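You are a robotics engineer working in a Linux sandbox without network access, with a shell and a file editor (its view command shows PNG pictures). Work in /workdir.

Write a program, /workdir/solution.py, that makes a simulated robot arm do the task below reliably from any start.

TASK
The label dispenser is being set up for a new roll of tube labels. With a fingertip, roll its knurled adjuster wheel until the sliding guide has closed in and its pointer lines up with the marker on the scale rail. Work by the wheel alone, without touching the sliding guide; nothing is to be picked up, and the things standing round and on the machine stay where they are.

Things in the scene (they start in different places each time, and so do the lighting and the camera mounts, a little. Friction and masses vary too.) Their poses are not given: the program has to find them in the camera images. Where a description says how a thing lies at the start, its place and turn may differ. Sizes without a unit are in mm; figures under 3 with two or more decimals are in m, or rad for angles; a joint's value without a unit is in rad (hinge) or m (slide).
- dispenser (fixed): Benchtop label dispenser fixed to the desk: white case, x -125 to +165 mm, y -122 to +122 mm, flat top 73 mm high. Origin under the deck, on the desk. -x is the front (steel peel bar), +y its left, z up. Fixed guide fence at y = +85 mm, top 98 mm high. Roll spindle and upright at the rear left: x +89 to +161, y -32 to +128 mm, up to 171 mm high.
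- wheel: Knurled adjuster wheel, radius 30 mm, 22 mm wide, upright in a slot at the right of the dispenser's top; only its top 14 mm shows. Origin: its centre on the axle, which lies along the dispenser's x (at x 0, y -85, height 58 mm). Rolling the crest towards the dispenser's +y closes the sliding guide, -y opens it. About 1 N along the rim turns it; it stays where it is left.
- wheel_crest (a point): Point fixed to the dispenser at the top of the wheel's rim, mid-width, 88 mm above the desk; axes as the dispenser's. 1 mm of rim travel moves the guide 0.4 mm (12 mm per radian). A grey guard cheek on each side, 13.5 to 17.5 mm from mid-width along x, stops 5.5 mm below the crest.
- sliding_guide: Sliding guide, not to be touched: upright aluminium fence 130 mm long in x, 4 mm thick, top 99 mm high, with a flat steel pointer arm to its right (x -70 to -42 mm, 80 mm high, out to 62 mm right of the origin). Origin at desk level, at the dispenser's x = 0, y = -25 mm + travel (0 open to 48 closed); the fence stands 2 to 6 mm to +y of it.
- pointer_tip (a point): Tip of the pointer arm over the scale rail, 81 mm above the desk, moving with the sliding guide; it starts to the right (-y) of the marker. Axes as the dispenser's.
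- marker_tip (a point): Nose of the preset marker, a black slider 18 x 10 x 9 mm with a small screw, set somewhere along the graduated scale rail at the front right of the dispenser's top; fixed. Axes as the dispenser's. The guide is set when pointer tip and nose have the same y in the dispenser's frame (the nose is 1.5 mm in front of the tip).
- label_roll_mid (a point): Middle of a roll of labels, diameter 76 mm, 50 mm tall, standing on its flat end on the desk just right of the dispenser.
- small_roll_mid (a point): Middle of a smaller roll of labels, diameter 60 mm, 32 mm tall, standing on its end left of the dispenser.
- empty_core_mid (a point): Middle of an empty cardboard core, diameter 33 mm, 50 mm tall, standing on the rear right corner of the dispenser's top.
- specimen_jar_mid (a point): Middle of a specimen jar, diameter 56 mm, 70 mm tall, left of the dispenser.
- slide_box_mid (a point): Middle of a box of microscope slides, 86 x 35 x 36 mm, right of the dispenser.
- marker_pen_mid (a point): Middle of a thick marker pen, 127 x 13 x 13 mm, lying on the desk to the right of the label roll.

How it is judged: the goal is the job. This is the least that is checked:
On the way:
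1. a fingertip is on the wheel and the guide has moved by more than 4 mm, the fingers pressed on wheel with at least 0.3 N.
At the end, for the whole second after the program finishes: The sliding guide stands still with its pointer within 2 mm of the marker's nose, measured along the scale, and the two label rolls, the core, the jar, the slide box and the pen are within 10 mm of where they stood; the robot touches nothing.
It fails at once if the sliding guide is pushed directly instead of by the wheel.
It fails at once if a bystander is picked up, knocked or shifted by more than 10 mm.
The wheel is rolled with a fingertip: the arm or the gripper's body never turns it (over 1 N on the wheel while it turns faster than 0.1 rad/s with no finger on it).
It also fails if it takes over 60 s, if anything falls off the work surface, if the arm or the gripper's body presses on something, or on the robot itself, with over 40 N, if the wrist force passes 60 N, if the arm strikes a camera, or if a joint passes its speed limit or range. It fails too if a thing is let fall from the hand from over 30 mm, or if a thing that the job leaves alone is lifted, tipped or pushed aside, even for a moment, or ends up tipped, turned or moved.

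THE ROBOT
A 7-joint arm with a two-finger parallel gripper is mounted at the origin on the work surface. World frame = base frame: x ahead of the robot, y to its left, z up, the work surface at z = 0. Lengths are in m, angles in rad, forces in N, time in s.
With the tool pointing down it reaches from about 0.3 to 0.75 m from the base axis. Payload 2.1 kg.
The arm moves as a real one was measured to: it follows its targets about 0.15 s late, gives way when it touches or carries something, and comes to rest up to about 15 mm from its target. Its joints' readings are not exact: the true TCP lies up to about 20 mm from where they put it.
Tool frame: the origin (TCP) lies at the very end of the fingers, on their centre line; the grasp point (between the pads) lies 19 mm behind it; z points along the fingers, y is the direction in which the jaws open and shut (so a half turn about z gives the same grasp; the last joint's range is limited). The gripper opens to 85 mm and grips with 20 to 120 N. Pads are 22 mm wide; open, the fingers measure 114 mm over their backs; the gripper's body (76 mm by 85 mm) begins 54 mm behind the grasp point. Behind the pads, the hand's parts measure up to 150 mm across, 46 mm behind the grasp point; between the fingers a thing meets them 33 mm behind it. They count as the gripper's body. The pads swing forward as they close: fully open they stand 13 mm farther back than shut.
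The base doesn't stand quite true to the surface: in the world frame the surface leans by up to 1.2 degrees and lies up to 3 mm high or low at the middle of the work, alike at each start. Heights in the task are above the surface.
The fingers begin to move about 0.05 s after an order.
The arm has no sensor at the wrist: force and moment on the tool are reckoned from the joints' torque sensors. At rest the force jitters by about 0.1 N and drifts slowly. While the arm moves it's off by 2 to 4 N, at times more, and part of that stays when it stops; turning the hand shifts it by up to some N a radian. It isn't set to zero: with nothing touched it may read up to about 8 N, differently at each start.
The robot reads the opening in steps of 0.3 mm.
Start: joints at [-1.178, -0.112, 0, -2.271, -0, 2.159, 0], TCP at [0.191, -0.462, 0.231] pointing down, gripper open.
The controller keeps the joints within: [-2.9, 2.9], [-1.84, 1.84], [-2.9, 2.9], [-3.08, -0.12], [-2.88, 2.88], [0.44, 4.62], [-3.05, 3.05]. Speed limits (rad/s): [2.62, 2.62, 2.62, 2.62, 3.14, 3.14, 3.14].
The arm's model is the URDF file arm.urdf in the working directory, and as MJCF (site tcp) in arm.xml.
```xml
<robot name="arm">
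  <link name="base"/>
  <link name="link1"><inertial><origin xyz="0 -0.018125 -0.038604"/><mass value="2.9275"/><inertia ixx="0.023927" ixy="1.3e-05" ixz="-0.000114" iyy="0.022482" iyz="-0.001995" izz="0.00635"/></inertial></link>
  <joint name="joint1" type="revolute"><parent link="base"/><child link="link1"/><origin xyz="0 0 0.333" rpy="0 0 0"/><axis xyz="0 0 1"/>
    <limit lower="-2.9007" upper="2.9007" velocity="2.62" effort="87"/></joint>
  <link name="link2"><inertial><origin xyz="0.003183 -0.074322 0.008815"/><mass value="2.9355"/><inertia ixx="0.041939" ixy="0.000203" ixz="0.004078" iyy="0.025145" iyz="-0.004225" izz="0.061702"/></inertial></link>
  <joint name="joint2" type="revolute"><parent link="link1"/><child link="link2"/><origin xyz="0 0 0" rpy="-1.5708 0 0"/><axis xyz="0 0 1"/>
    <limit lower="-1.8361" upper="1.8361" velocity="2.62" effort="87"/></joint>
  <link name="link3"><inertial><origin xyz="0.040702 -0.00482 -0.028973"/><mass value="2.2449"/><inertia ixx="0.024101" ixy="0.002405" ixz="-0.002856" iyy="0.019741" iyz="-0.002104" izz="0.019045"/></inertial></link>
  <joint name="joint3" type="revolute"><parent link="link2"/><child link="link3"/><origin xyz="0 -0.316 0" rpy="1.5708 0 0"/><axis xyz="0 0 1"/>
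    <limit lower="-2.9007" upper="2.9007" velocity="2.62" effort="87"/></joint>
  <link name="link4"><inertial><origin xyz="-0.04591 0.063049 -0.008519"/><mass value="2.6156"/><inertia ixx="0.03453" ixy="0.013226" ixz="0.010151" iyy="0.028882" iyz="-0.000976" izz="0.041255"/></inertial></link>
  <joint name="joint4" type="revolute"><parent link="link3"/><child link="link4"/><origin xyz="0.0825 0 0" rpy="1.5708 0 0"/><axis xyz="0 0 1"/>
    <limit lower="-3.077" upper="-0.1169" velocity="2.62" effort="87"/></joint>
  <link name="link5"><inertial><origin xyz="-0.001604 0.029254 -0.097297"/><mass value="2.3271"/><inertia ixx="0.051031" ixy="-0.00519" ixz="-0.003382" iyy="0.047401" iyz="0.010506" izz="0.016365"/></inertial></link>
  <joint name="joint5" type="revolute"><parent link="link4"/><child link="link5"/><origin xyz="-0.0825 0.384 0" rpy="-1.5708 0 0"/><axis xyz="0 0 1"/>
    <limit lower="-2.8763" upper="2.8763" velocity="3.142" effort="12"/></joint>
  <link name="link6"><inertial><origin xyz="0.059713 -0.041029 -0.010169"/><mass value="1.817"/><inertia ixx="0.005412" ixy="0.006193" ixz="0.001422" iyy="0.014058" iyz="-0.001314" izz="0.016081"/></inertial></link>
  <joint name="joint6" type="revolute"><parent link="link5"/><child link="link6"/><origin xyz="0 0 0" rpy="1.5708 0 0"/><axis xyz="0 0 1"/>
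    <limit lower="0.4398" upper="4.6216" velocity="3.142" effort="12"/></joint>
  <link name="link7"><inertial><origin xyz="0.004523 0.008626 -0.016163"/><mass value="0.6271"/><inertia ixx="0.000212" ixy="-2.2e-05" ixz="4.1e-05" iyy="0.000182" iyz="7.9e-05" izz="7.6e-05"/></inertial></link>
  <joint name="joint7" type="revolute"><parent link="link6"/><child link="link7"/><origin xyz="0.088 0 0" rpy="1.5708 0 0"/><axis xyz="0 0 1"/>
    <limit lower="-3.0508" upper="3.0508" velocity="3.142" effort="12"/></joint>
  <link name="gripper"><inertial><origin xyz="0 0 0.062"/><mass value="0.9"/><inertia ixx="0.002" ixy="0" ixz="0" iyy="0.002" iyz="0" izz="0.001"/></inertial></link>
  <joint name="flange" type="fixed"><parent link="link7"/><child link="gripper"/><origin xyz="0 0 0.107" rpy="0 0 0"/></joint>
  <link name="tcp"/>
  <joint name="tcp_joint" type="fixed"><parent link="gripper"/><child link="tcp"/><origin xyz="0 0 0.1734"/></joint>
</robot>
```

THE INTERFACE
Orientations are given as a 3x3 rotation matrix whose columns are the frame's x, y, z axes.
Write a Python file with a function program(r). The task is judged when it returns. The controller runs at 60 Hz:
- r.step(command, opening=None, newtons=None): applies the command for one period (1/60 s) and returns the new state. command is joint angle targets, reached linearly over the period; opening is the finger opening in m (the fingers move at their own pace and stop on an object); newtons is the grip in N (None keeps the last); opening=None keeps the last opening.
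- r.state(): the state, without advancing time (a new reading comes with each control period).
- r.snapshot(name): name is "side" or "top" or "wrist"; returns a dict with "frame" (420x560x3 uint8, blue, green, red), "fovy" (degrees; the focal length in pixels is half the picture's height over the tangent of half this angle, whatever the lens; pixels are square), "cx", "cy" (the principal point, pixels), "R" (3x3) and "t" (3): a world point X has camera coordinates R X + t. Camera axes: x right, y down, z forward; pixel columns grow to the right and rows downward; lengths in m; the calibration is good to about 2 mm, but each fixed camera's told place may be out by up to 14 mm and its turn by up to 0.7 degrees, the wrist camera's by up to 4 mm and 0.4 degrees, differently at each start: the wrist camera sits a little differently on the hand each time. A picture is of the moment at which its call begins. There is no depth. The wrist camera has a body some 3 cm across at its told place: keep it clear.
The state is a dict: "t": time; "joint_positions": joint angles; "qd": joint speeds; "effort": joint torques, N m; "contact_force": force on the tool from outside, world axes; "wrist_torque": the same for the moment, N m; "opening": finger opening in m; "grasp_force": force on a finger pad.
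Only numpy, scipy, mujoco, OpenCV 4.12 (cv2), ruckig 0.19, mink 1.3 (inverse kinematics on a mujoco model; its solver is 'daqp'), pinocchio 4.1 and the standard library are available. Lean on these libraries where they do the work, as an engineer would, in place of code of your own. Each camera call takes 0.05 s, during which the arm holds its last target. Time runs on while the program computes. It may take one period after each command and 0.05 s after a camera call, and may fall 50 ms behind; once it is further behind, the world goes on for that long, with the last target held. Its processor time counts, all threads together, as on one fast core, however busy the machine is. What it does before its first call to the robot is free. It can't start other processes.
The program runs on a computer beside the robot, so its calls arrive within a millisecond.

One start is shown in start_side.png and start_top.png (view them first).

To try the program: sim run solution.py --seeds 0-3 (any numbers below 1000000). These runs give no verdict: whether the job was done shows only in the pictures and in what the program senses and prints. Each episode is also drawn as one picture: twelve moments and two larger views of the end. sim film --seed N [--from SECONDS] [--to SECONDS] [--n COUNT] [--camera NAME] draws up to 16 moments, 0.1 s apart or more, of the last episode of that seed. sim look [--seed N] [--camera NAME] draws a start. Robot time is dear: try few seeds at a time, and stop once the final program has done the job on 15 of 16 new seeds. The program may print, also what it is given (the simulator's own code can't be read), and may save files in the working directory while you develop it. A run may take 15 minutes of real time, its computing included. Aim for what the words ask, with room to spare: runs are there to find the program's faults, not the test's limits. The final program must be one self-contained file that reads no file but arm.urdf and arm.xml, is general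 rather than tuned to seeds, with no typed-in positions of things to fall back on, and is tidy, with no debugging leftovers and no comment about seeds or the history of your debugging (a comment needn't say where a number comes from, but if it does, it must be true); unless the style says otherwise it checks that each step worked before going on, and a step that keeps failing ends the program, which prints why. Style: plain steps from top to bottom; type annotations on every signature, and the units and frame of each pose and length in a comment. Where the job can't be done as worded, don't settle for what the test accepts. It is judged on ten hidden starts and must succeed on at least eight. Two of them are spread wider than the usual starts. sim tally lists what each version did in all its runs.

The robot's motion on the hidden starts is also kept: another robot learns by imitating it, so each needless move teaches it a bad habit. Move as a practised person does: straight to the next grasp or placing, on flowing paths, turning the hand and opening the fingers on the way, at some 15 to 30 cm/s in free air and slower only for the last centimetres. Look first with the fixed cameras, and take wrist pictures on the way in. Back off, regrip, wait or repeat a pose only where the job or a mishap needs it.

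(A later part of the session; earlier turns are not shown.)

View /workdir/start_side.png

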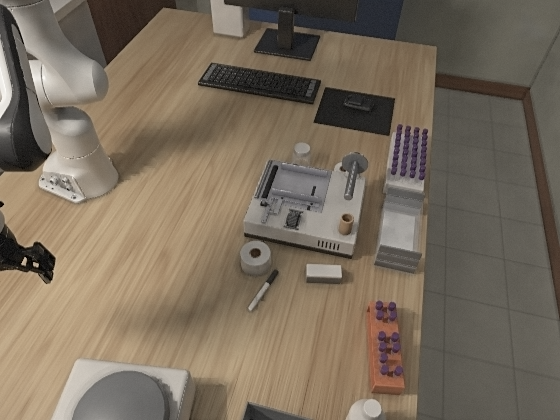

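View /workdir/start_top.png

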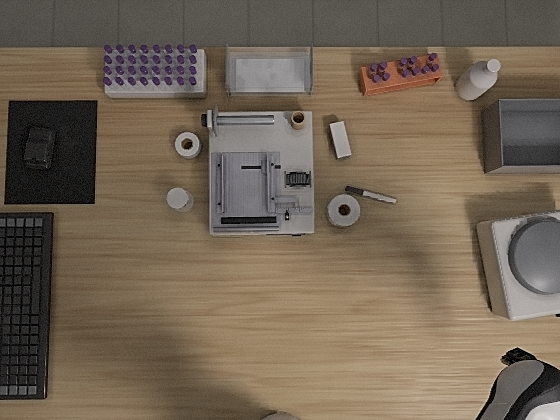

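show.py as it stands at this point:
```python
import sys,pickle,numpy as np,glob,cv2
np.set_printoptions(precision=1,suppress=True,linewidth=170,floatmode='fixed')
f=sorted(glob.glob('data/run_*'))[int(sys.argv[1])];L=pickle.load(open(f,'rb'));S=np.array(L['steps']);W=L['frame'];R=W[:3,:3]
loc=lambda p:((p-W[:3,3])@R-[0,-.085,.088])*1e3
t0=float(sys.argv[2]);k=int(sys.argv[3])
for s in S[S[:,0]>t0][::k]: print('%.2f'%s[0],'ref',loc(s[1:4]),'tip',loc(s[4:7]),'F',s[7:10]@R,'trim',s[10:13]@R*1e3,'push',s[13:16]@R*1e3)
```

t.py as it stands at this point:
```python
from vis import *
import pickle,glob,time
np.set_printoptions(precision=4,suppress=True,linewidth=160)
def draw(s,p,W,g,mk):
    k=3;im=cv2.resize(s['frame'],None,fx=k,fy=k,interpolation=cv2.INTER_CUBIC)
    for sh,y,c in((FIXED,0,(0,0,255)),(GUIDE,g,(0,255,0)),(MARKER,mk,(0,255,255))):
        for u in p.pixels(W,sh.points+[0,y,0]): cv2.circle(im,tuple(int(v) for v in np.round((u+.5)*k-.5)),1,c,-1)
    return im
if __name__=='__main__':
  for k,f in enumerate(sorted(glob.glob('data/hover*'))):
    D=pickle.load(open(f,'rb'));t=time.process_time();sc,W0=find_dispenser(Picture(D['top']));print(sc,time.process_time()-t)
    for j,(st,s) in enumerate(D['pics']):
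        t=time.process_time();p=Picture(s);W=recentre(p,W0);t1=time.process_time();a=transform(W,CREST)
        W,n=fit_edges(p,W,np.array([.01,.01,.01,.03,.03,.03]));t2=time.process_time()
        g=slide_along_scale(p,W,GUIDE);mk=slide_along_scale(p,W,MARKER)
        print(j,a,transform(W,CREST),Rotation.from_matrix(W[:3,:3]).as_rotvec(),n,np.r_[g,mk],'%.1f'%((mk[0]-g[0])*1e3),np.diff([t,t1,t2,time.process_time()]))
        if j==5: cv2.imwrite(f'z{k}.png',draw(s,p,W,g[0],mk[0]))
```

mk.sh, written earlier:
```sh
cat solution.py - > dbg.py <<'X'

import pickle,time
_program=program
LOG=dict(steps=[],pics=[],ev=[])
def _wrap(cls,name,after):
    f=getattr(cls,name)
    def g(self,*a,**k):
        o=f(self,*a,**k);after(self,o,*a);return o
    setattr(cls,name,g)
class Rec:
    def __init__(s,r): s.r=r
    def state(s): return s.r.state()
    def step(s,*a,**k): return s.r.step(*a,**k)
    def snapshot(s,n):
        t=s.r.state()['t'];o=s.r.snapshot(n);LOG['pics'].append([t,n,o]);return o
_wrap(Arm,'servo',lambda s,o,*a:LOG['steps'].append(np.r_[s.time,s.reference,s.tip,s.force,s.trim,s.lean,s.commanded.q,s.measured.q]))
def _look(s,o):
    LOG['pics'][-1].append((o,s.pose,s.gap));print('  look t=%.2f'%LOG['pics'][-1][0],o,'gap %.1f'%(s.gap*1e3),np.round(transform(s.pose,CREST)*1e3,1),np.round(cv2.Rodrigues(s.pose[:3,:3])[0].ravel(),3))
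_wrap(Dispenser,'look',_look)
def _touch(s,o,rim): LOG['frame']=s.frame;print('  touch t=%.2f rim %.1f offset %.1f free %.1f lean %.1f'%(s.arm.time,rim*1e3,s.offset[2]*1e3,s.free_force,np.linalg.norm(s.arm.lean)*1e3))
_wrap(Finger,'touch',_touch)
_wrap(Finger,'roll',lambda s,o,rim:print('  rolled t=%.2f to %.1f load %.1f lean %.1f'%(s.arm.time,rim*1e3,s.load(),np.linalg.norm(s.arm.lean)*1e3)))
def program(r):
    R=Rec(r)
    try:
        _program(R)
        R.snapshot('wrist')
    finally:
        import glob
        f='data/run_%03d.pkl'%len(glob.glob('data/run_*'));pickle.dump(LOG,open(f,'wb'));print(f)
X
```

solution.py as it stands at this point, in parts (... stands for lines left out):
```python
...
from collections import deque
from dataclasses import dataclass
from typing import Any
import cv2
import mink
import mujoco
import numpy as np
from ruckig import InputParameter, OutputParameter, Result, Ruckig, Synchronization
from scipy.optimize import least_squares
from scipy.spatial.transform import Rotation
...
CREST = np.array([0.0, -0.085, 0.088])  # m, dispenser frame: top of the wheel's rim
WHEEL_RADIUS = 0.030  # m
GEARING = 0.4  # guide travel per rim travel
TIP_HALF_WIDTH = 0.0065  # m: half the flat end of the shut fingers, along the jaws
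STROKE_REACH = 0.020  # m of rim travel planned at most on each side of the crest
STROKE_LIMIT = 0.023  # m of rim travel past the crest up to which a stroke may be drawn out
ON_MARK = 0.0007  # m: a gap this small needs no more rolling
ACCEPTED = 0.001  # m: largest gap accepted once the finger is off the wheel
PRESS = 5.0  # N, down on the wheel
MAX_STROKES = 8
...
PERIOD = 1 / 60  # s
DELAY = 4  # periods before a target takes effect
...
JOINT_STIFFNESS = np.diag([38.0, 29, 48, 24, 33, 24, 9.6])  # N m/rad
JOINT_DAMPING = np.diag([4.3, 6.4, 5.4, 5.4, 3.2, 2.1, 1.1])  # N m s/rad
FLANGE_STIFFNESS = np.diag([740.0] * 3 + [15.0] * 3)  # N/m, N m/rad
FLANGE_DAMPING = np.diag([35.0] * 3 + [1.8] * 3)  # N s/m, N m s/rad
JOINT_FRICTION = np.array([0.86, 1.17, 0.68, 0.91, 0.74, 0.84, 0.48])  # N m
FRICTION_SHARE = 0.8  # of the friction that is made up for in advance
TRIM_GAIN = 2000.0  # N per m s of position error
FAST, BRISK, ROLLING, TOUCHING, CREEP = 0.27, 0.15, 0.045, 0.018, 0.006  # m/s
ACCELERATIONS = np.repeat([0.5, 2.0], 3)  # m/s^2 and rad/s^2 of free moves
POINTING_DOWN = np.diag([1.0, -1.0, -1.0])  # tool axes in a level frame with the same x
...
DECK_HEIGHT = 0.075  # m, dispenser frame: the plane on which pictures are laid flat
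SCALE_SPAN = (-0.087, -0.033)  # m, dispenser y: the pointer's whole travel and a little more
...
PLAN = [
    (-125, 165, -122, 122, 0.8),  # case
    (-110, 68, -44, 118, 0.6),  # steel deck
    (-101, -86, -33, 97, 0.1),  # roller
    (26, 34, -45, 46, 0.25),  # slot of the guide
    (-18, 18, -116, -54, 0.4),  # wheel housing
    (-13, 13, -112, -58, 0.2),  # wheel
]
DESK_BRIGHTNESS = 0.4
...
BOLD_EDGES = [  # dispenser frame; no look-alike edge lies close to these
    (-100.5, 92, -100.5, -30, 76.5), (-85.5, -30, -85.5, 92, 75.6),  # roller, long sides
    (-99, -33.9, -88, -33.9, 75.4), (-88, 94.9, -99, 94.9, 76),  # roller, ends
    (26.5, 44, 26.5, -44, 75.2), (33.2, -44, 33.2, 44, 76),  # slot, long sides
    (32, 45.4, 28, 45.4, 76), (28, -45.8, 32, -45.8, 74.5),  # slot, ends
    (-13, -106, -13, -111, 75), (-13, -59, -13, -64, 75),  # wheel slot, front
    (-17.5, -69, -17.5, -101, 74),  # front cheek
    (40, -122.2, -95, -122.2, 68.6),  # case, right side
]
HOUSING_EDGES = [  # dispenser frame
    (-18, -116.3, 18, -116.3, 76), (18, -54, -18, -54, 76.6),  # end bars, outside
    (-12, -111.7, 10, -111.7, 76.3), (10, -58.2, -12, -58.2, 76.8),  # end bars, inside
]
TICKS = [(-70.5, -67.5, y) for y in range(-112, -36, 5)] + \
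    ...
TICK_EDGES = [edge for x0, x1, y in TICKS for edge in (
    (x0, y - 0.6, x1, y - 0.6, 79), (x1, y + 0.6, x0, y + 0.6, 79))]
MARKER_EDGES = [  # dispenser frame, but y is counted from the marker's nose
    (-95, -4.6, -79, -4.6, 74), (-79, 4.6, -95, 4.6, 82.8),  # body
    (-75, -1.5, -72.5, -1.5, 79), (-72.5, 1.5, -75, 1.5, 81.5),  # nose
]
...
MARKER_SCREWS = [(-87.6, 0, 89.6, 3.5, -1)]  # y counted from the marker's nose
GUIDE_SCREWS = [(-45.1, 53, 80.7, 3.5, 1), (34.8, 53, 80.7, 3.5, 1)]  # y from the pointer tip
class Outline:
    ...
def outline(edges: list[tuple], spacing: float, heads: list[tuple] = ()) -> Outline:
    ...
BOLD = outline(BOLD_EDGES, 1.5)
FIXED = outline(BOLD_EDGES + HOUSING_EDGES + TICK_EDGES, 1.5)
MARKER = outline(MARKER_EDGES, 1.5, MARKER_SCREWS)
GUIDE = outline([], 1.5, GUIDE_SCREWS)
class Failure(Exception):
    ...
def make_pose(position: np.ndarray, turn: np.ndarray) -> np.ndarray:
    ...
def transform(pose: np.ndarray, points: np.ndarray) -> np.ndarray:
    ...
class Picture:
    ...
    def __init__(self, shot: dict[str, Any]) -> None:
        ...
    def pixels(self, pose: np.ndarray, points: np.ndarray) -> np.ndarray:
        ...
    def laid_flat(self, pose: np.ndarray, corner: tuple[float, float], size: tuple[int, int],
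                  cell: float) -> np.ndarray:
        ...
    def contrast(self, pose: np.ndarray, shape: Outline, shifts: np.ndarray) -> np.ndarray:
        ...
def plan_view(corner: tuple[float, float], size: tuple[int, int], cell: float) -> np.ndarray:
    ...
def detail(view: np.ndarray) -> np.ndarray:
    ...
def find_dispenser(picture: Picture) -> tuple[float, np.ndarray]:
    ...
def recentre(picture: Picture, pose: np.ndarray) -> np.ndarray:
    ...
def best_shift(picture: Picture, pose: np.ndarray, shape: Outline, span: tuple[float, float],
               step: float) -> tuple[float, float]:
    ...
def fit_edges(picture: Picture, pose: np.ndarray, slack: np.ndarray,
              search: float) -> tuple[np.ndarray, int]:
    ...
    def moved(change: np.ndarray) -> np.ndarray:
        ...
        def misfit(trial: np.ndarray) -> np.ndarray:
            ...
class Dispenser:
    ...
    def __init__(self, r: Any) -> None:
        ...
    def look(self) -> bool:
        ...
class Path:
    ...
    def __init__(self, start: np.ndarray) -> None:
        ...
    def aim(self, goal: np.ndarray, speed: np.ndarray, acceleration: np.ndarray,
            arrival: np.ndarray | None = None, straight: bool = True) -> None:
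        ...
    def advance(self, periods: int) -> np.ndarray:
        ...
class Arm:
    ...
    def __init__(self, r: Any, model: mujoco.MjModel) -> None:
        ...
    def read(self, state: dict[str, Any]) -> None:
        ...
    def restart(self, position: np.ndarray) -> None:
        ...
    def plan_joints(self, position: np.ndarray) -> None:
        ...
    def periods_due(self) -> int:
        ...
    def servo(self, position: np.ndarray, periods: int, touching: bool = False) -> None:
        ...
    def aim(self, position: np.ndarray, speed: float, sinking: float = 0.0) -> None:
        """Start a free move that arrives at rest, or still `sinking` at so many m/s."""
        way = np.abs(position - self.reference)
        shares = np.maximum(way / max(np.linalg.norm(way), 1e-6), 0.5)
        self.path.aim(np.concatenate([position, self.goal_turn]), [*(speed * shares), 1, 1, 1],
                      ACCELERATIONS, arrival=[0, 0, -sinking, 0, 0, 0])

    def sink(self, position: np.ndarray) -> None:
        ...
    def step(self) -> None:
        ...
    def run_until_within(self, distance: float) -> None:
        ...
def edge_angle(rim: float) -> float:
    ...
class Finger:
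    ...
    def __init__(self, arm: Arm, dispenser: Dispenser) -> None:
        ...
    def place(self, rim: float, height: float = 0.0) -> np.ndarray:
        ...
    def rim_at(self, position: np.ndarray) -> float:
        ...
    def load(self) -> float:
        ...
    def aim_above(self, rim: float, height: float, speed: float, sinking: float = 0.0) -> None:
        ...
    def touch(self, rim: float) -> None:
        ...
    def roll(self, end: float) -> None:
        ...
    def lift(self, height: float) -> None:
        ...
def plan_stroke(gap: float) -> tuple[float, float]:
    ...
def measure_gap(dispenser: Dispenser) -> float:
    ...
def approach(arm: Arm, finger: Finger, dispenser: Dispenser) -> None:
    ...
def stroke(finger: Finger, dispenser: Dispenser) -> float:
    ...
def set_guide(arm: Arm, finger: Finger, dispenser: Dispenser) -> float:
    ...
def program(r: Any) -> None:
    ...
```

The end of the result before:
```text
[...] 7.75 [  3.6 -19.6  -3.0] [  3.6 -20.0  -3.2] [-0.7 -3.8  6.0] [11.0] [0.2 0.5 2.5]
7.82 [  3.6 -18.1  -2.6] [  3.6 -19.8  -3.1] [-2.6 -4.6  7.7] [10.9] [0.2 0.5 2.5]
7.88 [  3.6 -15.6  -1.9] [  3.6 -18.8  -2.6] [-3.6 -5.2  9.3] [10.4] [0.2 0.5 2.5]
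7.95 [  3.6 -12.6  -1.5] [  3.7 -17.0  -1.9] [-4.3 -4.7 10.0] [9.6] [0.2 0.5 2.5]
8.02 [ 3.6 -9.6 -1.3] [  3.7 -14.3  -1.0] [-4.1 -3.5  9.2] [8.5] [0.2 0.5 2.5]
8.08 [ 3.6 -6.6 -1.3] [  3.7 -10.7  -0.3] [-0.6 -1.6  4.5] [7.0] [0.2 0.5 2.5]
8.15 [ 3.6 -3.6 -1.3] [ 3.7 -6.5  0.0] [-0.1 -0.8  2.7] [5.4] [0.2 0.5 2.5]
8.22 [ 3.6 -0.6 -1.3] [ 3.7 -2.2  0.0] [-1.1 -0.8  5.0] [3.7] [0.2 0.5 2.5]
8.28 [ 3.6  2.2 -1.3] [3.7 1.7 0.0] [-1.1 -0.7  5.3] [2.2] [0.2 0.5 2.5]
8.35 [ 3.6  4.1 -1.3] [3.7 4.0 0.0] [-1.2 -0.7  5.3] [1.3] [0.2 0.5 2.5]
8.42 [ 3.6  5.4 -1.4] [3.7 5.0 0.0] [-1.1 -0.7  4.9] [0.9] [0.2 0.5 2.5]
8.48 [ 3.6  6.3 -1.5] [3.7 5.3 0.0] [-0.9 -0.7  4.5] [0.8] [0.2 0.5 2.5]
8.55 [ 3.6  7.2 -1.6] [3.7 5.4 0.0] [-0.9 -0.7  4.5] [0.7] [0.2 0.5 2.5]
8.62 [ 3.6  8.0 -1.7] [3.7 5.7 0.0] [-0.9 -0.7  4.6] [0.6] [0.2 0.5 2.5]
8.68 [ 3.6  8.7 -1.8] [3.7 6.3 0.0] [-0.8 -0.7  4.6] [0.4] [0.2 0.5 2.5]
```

```bash
cd /workdir; python - <<'E'
s=open('solution.py').read()
s=s.replace("ACCELERATIONS, arrival=[0, 0, -sinking, 0, 0, 0])","ACCELERATIONS, arrival=[0, 0, -sinking, 0, 0, 0], straight=sinking == 0)")
open('solution.py','w').write(s)
E
python fake.py 'range(12)' | cut -c48-; sh mk.sh; sim run dbg.py --seeds 1,5,6,7; python show.py -1 2.5 5
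```

```text
r. 0 t 11.2 gap0 32.6 end -0.04 looks 9 touches 3 Fmax 10.4 Fmean 5.2 err [1.1 3.3] y -18.0 12.8 back 0.2
r. 1 t 9.1 gap0 19.9 end 0.15 looks 7 touches 2 Fmax 9.6 Fmean 5.2 err [1.4 6.2] y -16.2 11.8 back 0.0
r. 2 t 8.7 gap0 22.4 end 0.26 looks 7 touches 2 Fmax 6.1 Fmean 5.3 err [1.4 2.0] y -19.5 12.8 back 0.3
r. 3 t 8.8 gap0 22.3 end -0.07 looks 7 touches 2 Fmax 6.7 Fmean 5.5 err [1.1 1.7] y -16.7 15.8 back 0.2
r. 4 t 9.2 gap0 22.3 end 0.27 looks 7 touches 2 Fmax 6.3 Fmean 4.5 err [1.2 2.3] y -16.0 15.7 back 0.2
r. 5 t 9.4 gap0 22.4 end 0.06 looks 7 touches 2 Fmax 8.4 Fmean 3.7 err [2.7 1.8] y -15.0 17.4 back 0.0
r. 6 t 7.2 gap0 12.2 end -0.19 looks 6 touches 1 Fmax 9.0 Fmean 4.1 err [1.0 3.5] y -13.7 22.3 back 0.1
r. 7 t 9.2 gap0 18.1 end -0.02 looks 7 touches 2 Fmax 7.2 Fmean 5.5 err [1.3 1.7] y -15.5 11.3 back 0.1
r. 8 t 9.1 gap0 16.4 end 0.40 looks 7 touches 2 Fmax 10.2 Fmean 4.8 err [0.8 4.9] y -12.0 11.9 back 0.0
r. 9 t 6.4 gap0 12.1 end 0.39 looks 5 touches 1 Fmax 6.6 Fmean 5.0 err [1.4 3.4] y -14.1 15.8 back 0.2
r. 10 t 9.2 gap0 25.8 end -0.20 looks 7 touches 2 Fmax 5.7 Fmean 4.6 err [1.7 2.1] y -18.4 17.5 back 0.2
r. 11 t 9.1 gap0 27.9 end -0.26 looks 7 touches 2 Fmax 10.6 Fmean 6.7 err [2.6 4.0] y -22.8 15.9 back 0.4
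seed 1: ran (9.53 s)
  peaks (forces smoothed over 0.04 s; joint_speed as a share of its limit): {'wrist_N': 12.25, 'joint_speed': 0.28}
  printed:
      look t=2.80 True gap 23.7 [512.8 132.4  95.6] [-0.014 -0.044  0.375]
      look t=3.55 True gap 24.0 [511.1 134.5  94.5] [-0.014 -0.048  0.377]
      touch t=4.58 rim -19.0 offset -1.8 free -0.8 lean 0.0
      look t=4.58 True gap 24.4 [509.6 135.2  94.5] [-0.013 -0.049  0.38 ]
      rolled t=5.95 to 15.0 load 6.0 lean 3.0
      look t=5.95 True gap 9.3 [510.  135.9  95.2] [-0.012 -0.052  0.378]
      touch t=7.27 rim -13.6 offset -1.2 free -0.3 lean 0.0
      look t=7.27 False gap 9.3 [509.7 135.4  94.7] [-0.013 -0.05   0.38 ]
      look t=7.32 False gap 9.3 [509.7 135.5  94.7] [-0.013 -0.05   0.38 ]
      look t=7.37 False gap 9.3 [509.7 135.4  94.7] [-0.012 -0.05   0.38 ]
      look t=7.42 False gap 9.3 [509.7 135.5  94.7] [-0.013 -0.05   0.38 ]
    Stopped: the wrist camera cannot read the pointer and the marker.
    data/run_006.pkl
seed 5: ran (8.87 s)
  peaks (forces smoothed over 0.04 s; joint_speed as a share of its limit): {'wrist_N': 10.73, 'joint_speed': 0.23}
  printed:
      look t=1.98 True gap 28.0 [497.1 -97.4  91. ] [-0.012 -0.034 -0.187]
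      look t=2.73 True gap 28.1 [496.5 -94.4  90.4] [-0.01  -0.039 -0.184]
      touch t=3.53 rim -20.0 offset 2.6 free 0.2 lean 0.0
      look t=3.53 True gap 28.6 [496.  -93.1  90.2] [-0.009 -0.04  -0.181]
      rolled t=5.17 to 19.1 load 4.4 lean 6.3
      look t=5.17 True gap 11.7 [496.2 -92.7  90.8] [-0.006 -0.043 -0.184]
      touch t=6.60 rim -16.6 offset 2.9 free -0.2 lean 0.0
      look t=6.60 False gap 11.7 [496.1 -92.9  90.1] [-0.006 -0.041 -0.181]
      look t=6.65 False gap 11.7 [496.2 -93.   90. ] [-0.005 -0.039 -0.181]
      look t=6.70 False gap 11.7 [496.2 -93.   90.1] [-0.006 -0.04  -0.181]
      look t=6.75 False gap 11.7 [496.3 -92.9  89.9] [-0.005 -0.039 -0.18 ]
    Stopped: the wrist camera cannot read the pointer and the marker.
    data/run_005.pkl
seed 6: ran (10.32 s)
  peaks (forces smoothed over 0.04 s; joint_speed as a share of its limit): {'wrist_N': 10.1, 'joint_speed': 0.22}
  printed:
      look t=2.33 True gap 22.4 [607.  -55.9  98.7] [-0.02  -0.04  -0.061]
      look t=3.03 True gap 22.4 [606.1 -53.   97.8] [-0.014 -0.044 -0.058]
      touch t=4.07 rim -18.0 offset -1.6 free 1.5 lean 0.0
      look t=4.07 True gap 22.7 [605.  -51.6  97.9] [-0.015 -0.047 -0.057]
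      rolled t=5.48 to 14.0 load 4.4 lean 7.0
      look t=5.48 True gap 8.7 [605.3 -51.5  98.5] [-0.016 -0.045 -0.058]
      touch t=6.90 rim -12.9 offset -2.0 free 0.9 lean 0.0
      look t=6.90 True gap 9.2 [605.3 -51.6  98.1] [-0.015 -0.046 -0.056]
      rolled t=8.07 to 10.0 load 2.6 lean 5.0
      look t=8.07 True gap -0.2 [605.4 -51.5  98.7] [-0.013 -0.048 -0.057]
      look t=8.35 True gap -0.3 [605.7 -51.5  98.7] [-0.015 -0.046 -0.058]
    Guide set: the pointer is 0.3 mm from the marker.
    data/run_007.pkl
seed 7: ran (10.55 s)
  peaks (forces smoothed over 0.04 s; joint_speed as a share of its limit): {'wrist_N': 10.07, 'joint_speed': 0.24}
  printed:
      look t=2.22 True gap 24.8 [525.6 -40.6  93.5] [ 0.005 -0.042 -0.341]
      look t=2.95 True gap 24.8 [524.  -37.7  94. ] [-0.001 -0.047 -0.34 ]
      touch t=4.13 rim -19.5 offset -0.9 free 0.8 lean 0.0
      look t=4.13 True gap 25.9 [522.9 -36.2  94.5] [-0.004 -0.054 -0.337]
      rolled t=5.63 to 15.5 load 3.7 lean 4.4
      look t=5.63 True gap 10.3 [523.3 -36.   94.9] [-0.005 -0.054 -0.339]
      touch t=7.00 rim -14.9 offset -1.0 free 1.9 lean 0.0
      look t=7.00 True gap 11.1 [523.  -36.   94.6] [-0.005 -0.054 -0.337]
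      rolled t=8.30 to 12.6 load 3.2 lean 6.4
      look t=8.30 True gap -0.5 [523.3 -35.8  94.9] [-0.008 -0.054 -0.339]
      look t=8.58 True gap -0.6 [523.8 -36.1  94.9] [-0.006 -0.052 -0.34 ]
    Guide set: the pointer is 0.6 mm from the marker.
    data/run_008.pkl
seed 1 drawn, picture: /workdir/pics/film_15_1.png
seed 5 drawn, picture: /workdir/pics/film_15_5.png
seed 6 drawn, picture: /workdir/pics/film_15_6.png
seed 7 drawn, picture: /workdir/pics/film_15_7.png
4 run
2.52 ref [-1.7 -6.2 95.5] tip [-0.9 -4.7 96.3] F [-0.6 -1.4  2.7] trim [-0.5  1.4  1.8] push [0.0 0.0 0.0]
2.60 ref [ 0.4 -4.0 86.0] tip [ 0.6 -1.5 86.6] F [-0.2 -1.3  2.5] trim [-0.6  1.1  1.7] push [0.0 0.0 0.0]
2.68 ref [ 1.5 -5.8 74.1] tip [ 1.4 -2.7 74.1] F [ 1.1 -0.5  2.1] trim [-0.6  0.7  1.6] push [0.0 0.0 0.0]
2.77 ref [  2.6 -10.7  61.8] tip [ 2.2 -7.7 61.3] F [ 0.4 -0.4  2.1] trim [-0.6  0.4  1.6] push [0.0 0.0 0.0]
2.85 ref [  4.0 -16.4  49.5] tip [  3.7 -14.2  49.0] F [ 1.2 -1.0  2.2] trim [-0.6  0.0  1.7] push [0.0 0.0 0.0]
2.93 ref [  4.8 -20.9  37.2] tip [  4.8 -19.6  36.9] F [ 0.5 -1.8  1.5] trim [-0.6 -0.3  1.8] push [0.0 0.0 0.0]
3.07 ref [  4.2 -22.4  19.2] tip [  4.4 -22.0  18.7] F [-0.5 -2.4  0.2] trim [-0.6 -0.4  1.9] push [0.0 0.0 0.0]
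3.15 ref [  2.5 -21.5  11.2] tip [  3.5 -21.7  10.7] F [ 1.4 -2.1  0.6] trim [-0.7 -0.4  1.9] push [0.0 0.0 0.0]
3.23 ref [  1.3 -20.6   6.8] tip [  1.5 -21.0   5.8] F [ 0.3 -1.6  1.7] trim [-0.8 -0.3  2.0] push [0.0 0.0 0.0]
3.32 ref [  1.3 -20.5   5.7] tip [  0.9 -20.9   4.5] F [ 1.3 -1.4  1.7] trim [-0.8 -0.3  2.2] push [0.0 0.0 0.0]
3.40 ref [  1.8 -20.5   6.2] tip [  1.3 -20.9   4.9] F [ 1.1 -2.1  1.3] trim [-0.7 -0.2  2.4] push [0.0 0.0 0.0]
3.48 ref [  2.2 -20.3   6.1] tip [  1.7 -20.7   5.2] F [ 0.7 -2.2  0.9] trim [-0.6 -0.1  2.6] push [0.0 0.0 0.0]
3.57 ref [  2.2 -20.3   4.7] tip [  1.7 -20.7   4.5] F [-0.0 -1.9  1.1] trim [-0.5 -0.1  2.7] push [0.0 0.0 0.0]
3.65 ref [  2.1 -20.3   3.2] tip [  1.9 -20.7   3.5] F [-0.5 -1.9  1.4] trim [-0.5 -0.0  2.7] push [0.0 0.0 0.0]
3.73 ref [  2.0 -20.3   1.7] tip [  2.1 -20.6   2.4] F [-0.7 -2.8  0.4] trim [-0.4  0.0  2.6] push [0.0 0.0 0.0]
3.82 ref [  1.9 -20.4   0.2] tip [  2.2 -20.6   1.0] F [ 0.0 -2.6  0.5] trim [-0.5  0.1  2.5] push [0.0 0.0 0.0]
3.90 ref [  1.9 -20.4  -1.3] tip [  2.1 -20.6  -0.7] F [-0.2 -1.3  1.3] trim [-0.5  0.1  2.4] push [0.0 0.0 0.0]
3.98 ref [  1.8 -20.4  -2.8] tip [  2.1 -20.6  -2.4] F [ 0.1 -1.1  1.7] trim [-0.6  0.1  2.3] push [0.0 0.0 0.0]
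4.07 ref [  1.7 -20.4  -4.3] tip [  2.0 -20.6  -4.2] F [-0.2 -1.1  1.7] trim [-0.6  0.2  2.3] push [0.0 0.0 0.0]
4.20 ref [  2.1 -20.7  -4.9] tip [  2.0 -20.8  -4.9] F [-1.7 -4.5  7.1] trim [-0.7  0.2  2.3] push [-0.0  2.3 -4.4]
4.28 ref [  2.1 -20.5  -4.8] tip [  2.0 -20.7  -4.9] F [-1.2 -5.2  7.0] trim [-0.7  0.2  2.3] push [-0.0  2.0 -4.2]
4.37 ref [  2.0 -19.0  -4.0] tip [  2.0 -19.9  -4.6] F [-0.5 -7.1  8.3] trim [-0.7  0.2  2.3] push [-0.0  1.4 -4.2]
4.45 ref [  2.0 -15.8  -2.8] tip [  2.0 -17.9  -3.6] F [ 0.2 -6.5  7.5] trim [-0.7  0.2  2.3] push [-0.0  0.8 -4.0]
4.53 ref [  2.0 -12.2  -1.9] tip [  2.1 -14.5  -2.3] F [-1.8 -6.1  9.3] trim [-0.7  0.2  2.3] push [-0.0  0.3 -3.8]
4.62 ref [ 2.0 -8.4 -1.5] tip [  2.2 -10.5  -1.1] F [-1.2 -4.8  7.8] trim [-0.7  0.2  2.3] push [-0.0  0.0 -3.5]
4.70 ref [ 2.0 -4.7 -1.4] tip [ 2.1 -5.8 -0.4] F [ 1.2 -3.9  3.5] trim [-0.7  0.2  2.3] push [-0.0  0.0 -3.3]
4.78 ref [ 2.0 -0.9 -1.4] tip [ 2.2 -1.0 -0.4] F [ 0.0 -5.2  6.9] trim [-0.7  0.2  2.3] push [-0.0  0.0 -3.6]
4.87 ref [ 2.0  2.8 -1.4] tip [ 2.2  3.4 -0.3] F [ 1.2 -3.8  5.5] trim [-0.7  0.2  2.3] push [-0.0  0.0 -3.5]
4.95 ref [ 2.0  6.5 -1.4] tip [ 2.3  7.2 -0.3] F [ 0.5 -4.4  5.6] trim [-0.7  0.2  2.3] push [-0.0 -0.3 -3.4]
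5.03 ref [ 2.0  9.3 -1.5] tip [ 2.3 10.0 -0.4] F [ 1.0 -4.1  5.8] trim [-0.7  0.2  2.3] push [ 0.0 -0.5 -3.4]
5.12 ref [ 2.0 11.2 -1.8] tip [ 2.3 11.9 -0.7] F [ 0.5 -3.0  6.5] trim [-0.7  0.2  2.3] push [ 0.0 -0.7 -3.3]
5.20 ref [ 2.0 12.6 -2.1] tip [ 2.3 13.2 -0.9] F [ 0.4 -3.2  5.3] trim [-0.7  0.2  2.3] push [ 0.0 -0.8 -3.2]
5.28 ref [ 2.0 13.5 -2.3] tip [ 2.2 14.0 -1.0] F [ 0.4 -3.8  5.1] trim [-0.7  0.2  2.3] push [ 0.0 -0.9 -3.3]
5.37 ref [ 2.0 14.3 -2.5] tip [ 2.2 14.4 -1.1] F [ 1.0 -3.8  4.6] trim [-0.7  0.2  2.3] push [ 0.0 -1.0 -3.4]
5.45 ref [ 2.0 14.9 -2.6] tip [ 2.2 14.5 -1.1] F [ 1.6 -3.3  4.5] trim [-0.7  0.2  2.3] push [ 0.0 -1.1 -3.6]
5.53 ref [ 2.0 15.4 -2.8] tip [ 2.1 14.7 -1.2] F [ 1.3 -3.0  4.6] trim [-0.7  0.2  2.3] push [ 0.0 -1.3 -3.9]
5.62 ref [ 2.0 15.8 -2.9] tip [ 2.1 14.9 -1.3] F [ 1.4 -3.0  4.6] trim [-0.7  0.2  2.3] push [ 0.0 -1.4 -4.1]
5.75 ref [ 2.1 14.9 -1.1] tip [ 2.1 15.0 -1.3] F [ 1.8 -2.8  4.8] trim [-0.7  0.2  2.3] push [ 0.0 -0.3 -1.0]
5.83 ref [ 2.2 15.0  0.3] tip [ 2.4 15.1 -0.7] F [-0.1 -2.9 -0.4] trim [-0.7  0.2  2.3] push [ 0.0 -0.1 -0.2]
5.92 ref [ 2.4 15.0  4.1] tip [ 2.4 15.0  1.7] F [-0.3 -1.6 -0.4] trim [-0.7  0.2  2.6] push [ 0.0 -0.0 -0.0]
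6.00 ref [ 2.6 15.0  8.2] tip [ 3.0 15.2  5.8] F [ 0.3 -1.9 -0.9] trim [-0.7  0.2  2.9] push [ 0.0 -0.0 -0.0]
6.08 ref [ 2.3 14.1 10.4] tip [ 3.5 15.2  9.0] F [-0.1 -1.3 -0.6] trim [-0.8  0.1  3.3] push [ 0.0 -0.0 -0.0]
6.17 ref [ 1.4 10.3 10.4] tip [ 2.5 13.0  9.7] F [ 0.9  0.3 -0.8] trim [-1.0 -0.2  3.4] push [ 0.0 -0.0 -0.0]
6.25 ref [1.3 3.6 9.8] tip [1.6 7.0 9.4] F [0.6 0.1 0.6] trim [-1.2 -0.6  3.5] push [ 0.0 -0.0 -0.0]
6.33 ref [ 1.5 -4.1  9.3] tip [ 1.2 -1.5  9.0] F [0.5 0.2 1.0] trim [-1.2 -1.0  3.6] push [ 0.0 -0.0 -0.0]
6.42 ref [  1.3 -10.7   8.7] tip [ 0.7 -9.6  8.5] F [ 1.4 -1.2  1.4] trim [-1.2 -1.3  3.6] push [ 0.0 -0.0 -0.0]
6.50 ref [  0.4 -14.2   6.8] tip [ -0.2 -14.7   7.0] F [ 0.7 -0.5  2.2] trim [-1.1 -1.4  3.6] push [ 0.0 -0.0 -0.0]
6.58 ref [  0.1 -14.8   3.9] tip [ -0.8 -15.4   4.3] F [ 0.7 -0.5  2.1] trim [-1.0 -1.2  3.6] push [ 0.0 -0.0 -0.0]
6.67 ref [  0.0 -14.8   2.0] tip [ -0.7 -15.3   2.5] F [ 2.0 -0.2  3.2] trim [-0.8 -1.1  3.5] push [ 0.0 -0.0 -0.0]
6.75 ref [  0.4 -14.8   0.5] tip [ -0.4 -15.2   1.5] F [ 1.2 -0.8  2.3] trim [-0.7 -1.1  3.4] push [ 0.0 -0.0 -0.0]
6.83 ref [  0.7 -14.7  -1.0] tip [ -0.2 -15.2   0.1] F [ 1.1 -1.0  2.0] trim [-0.6 -1.0  3.2] push [ 0.0 -0.0 -0.0]
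6.92 ref [  0.6 -14.7  -2.5] tip [  0.0 -15.1  -1.3] F [ 0.8 -1.5  2.3] trim [-0.4 -0.9  3.0] push [ 0.0 -0.0 -0.0]
7.00 ref [  0.5 -14.7  -4.0] tip [  0.2 -15.1  -2.3] F [-2.6 -4.7 10.0] trim [-0.4 -0.9  2.8] push [ 0.0 -0.0 -0.0]
7.13 ref [  0.2 -15.0  -2.2] tip [  0.2 -15.1  -2.2] F [-2.3 -4.2  9.1] trim [-0.4 -0.9  2.8] push [-0.0  1.2 -4.5]
7.22 ref [  0.2 -13.7  -1.9] tip [  0.1 -14.6  -2.2] F [-1.7 -5.5 11.0] trim [-0.4 -0.9  2.8] push [-0.0  0.7 -4.3]
7.30 ref [  0.2 -10.6  -1.3] tip [  0.2 -13.0  -1.7] F [-1.6 -5.9 10.7] trim [-0.4 -0.9  2.8] push [ 0.0  0.1 -4.1]
7.38 ref [ 0.2 -6.9 -1.0] tip [ 0.2 -9.8 -0.9] F [-2.4 -5.2  9.5] trim [-0.4 -0.9  2.8] push [ 0.0  0.0 -3.8]
7.47 ref [ 0.2 -3.2 -1.0] tip [ 0.1 -5.6 -0.3] F [ 1.3 -3.4  2.9] trim [-0.4 -0.9  2.8] push [ 0.0  0.0 -3.5]
7.55 ref [ 0.2  0.6 -1.0] tip [ 0.2 -0.9 -0.3] F [-0.1 -4.8  5.4] trim [-0.4 -0.9  2.8] push [ 0.0  0.0 -4.2]
7.63 ref [ 0.2  4.3 -1.0] tip [ 0.1  3.6 -0.2] F [ 2.2 -3.8  5.2] trim [-0.4 -0.9  2.8] push [ 0.0 -0.1 -4.5]
7.72 ref [ 0.2  7.5 -1.0] tip [ 0.3  7.1 -0.2] F [-0.6 -3.5  6.9] trim [-0.4 -0.9  2.8] push [ 0.0 -0.4 -4.7]
7.80 ref [ 0.1  9.5 -1.2] tip [ 0.2  9.1 -0.3] F [ 0.4 -2.7  6.5] trim [-0.4 -0.9  2.8] push [ 0.0 -0.7 -4.8]
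7.88 ref [ 0.1 10.9 -1.4] tip [ 0.2 10.0 -0.4] F [ 0.8 -3.2  6.1] trim [-0.4 -0.9  2.8] push [ 0.0 -0.9 -5.0]
7.97 ref [ 0.1 12.0 -1.5] tip [ 0.2 10.7 -0.4] F [ 0.7 -3.2  6.1] trim [-0.4 -0.9  2.8] push [ 0.0 -1.1 -5.1]
8.05 ref [ 0.1 12.9 -1.7] tip [ 0.2 11.3 -0.5] F [ 1.9 -3.5  5.6] trim [-0.4 -0.9  2.8] push [ 0.0 -1.3 -5.3]
8.13 ref [ 0.1 13.7 -1.9] tip [ 0.1 11.8 -0.6] F [ 1.3 -3.7  5.4] trim [-0.4 -0.9  2.8] push [ 0.0 -1.5 -5.5]
8.22 ref [ 0.1 14.3 -2.1] tip [ 0.1 12.1 -0.7] F [ 1.8 -4.1  5.1] trim [-0.4 -0.9  2.8] push [ 0.0 -1.6 -5.8]
8.30 ref [ 0.1 14.6 -2.1] tip [ 0.1 12.3 -0.7] F [ 2.0 -4.2  5.0] trim [-0.4 -0.9  2.8] push [ 0.0 -1.7 -6.2]
8.43 ref [ 0.1 12.3 -0.5] tip [ 0.1 12.3 -0.7] F [ 2.0 -4.0  5.2] trim [-0.4 -0.9  2.8] push [ 0.0 -0.3 -1.0]
8.52 ref [ 0.2 12.3  1.5] tip [ 0.4 12.3  0.3] F [ 0.8 -4.2 -1.0] trim [-0.4 -0.9  2.9] push [ 0.0 -0.0 -0.2]
8.65 ref [ 0.8 12.3 11.8] tip [ 1.3 12.4  8.9] F [-0.5 -2.3 -3.0] trim [-0.4 -0.9  3.2] push [ 0.0 -0.0 -0.0]
8.73 ref [ 1.3 12.4 22.5] tip [ 2.4 12.6 19.1] F [ 0.3 -1.8 -2.9] trim [-0.5 -0.9  3.5] push [ 0.0 -0.0 -0.0]
8.82 ref [ 2.0 12.4 34.9] tip [ 3.3 12.5 32.0] F [-0.3 -1.6 -3.0] trim [-0.7 -0.9  3.9] push [ 0.0 -0.0 -0.0]
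8.90 ref [ 2.7 12.5 47.2] tip [ 4.3 12.5 45.8] F [ 0.5 -2.2 -1.6] trim [-1.0 -0.9  4.2] push [ 0.0 -0.0 -0.0]
8.98 ref [ 3.2 12.5 57.6] tip [ 4.7 12.4 57.9] F [ 0.1 -1.0 -0.1] trim [-1.2 -0.9  4.3] push [ 0.0 -0.0 -0.0]
9.07 ref [ 3.6 12.5 64.7] tip [ 4.6 12.2 66.0] F [ 0.1 -1.7 -1.7] trim [-1.5 -0.9  4.2] push [ 0.0 -0.0 -0.0]
9.15 ref [ 3.8 12.5 68.4] tip [ 4.1 12.0 69.6] F [-0.3 -1.5 -1.0] trim [-1.6 -0.8  3.9] push [ 0.0 -0.0 -0.0]
```

```bash
cd /workdir; cat > t.py <<'E'
from solution import *
import pickle
I=[]
for n in (5,6):
    L=pickle.load(open(f'data/run_{n:03d}.pkl','rb'))
    P=[p for p in L['pics'] if len(p)>3]
    for p in P:
        pic=Picture(p[2]);W=p[3][1];print(p[3][0],best_shift(pic,W,GUIDE,SCALE_SPAN,1e-4),best_shift(pic,W,MARKER,SCALE_SPAN,1e-4))
    I.append(cv2.hconcat([cv2.resize((255*(P[k][2]['frame'][:,140:]/255)**.7).astype(np.uint8),None,fx=2,fy=2,interpolation=cv2.INTER_CUBIC) for k in(3,4)]))
cv2.imwrite('z.png',cv2.vconcat(I))
E
python t.py
```

View /workdir/z.png

```text
True (np.float64(-0.0834999999999999), np.float32(0.56391096)) (np.float64(-0.05549999999999909), np.float32(0.5306528))
True (np.float64(-0.0834999999999999), np.float32(0.6092158)) (np.float64(-0.05539999999999909), np.float32(0.6248182))
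True (np.float64(-0.0838999999999999), np.float32(0.42825907)) (np.float64(-0.055299999999999086), np.float32(0.6474147))
True (np.float64(-0.06699999999999942), np.float32(0.47094363)) (np.float64(-0.055299999999999086), np.float32(0.58217835))
False (np.float64(-0.06179999999999927), np.float32(0.1283353)) (np.float64(-0.055299999999999086), np.float32(0.6578538))
False (np.float64(-0.06179999999999927), np.float32(0.1408587)) (np.float64(-0.055299999999999086), np.float32(0.64503145))
False (np.float64(-0.06169999999999927), np.float32(0.12887882)) (np.float64(-0.055299999999999086), np.float32(0.6497007))
False (np.float64(-0.06199999999999928), np.float32(0.12736392)) (np.float64(-0.055299999999999086), np.float32(0.64632934))
True (np.float64(-0.07829999999999974), np.float32(0.2687174)) (np.float64(-0.054599999999999066), np.float32(0.42373094))
True (np.float64(-0.07849999999999975), np.float32(0.24783021)) (np.float64(-0.05449999999999906), np.float32(0.48986992))
True (np.float64(-0.07889999999999976), np.float32(0.23117377)) (np.float64(-0.05449999999999906), np.float32(0.43564302))
True (np.float64(-0.06379999999999933), np.float32(0.20091347)) (np.float64(-0.05449999999999906), np.float32(0.48329526))
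False (np.float64(-0.06409999999999934), np.float32(0.0681274)) (np.float64(-0.05449999999999906), np.float32(0.533962))
False (np.float64(-0.06389999999999933), np.float32(0.06864009)) (np.float64(-0.05449999999999906), np.float32(0.5361971))
False (np.float64(-0.06389999999999933), np.float32(0.07847422)) (np.float64(-0.05449999999999906), np.float32(0.5358444))
False (np.float64(-0.06379999999999933), np.float32(0.081381306)) (np.float64(-0.05449999999999906), np.float32(0.5352177))
```

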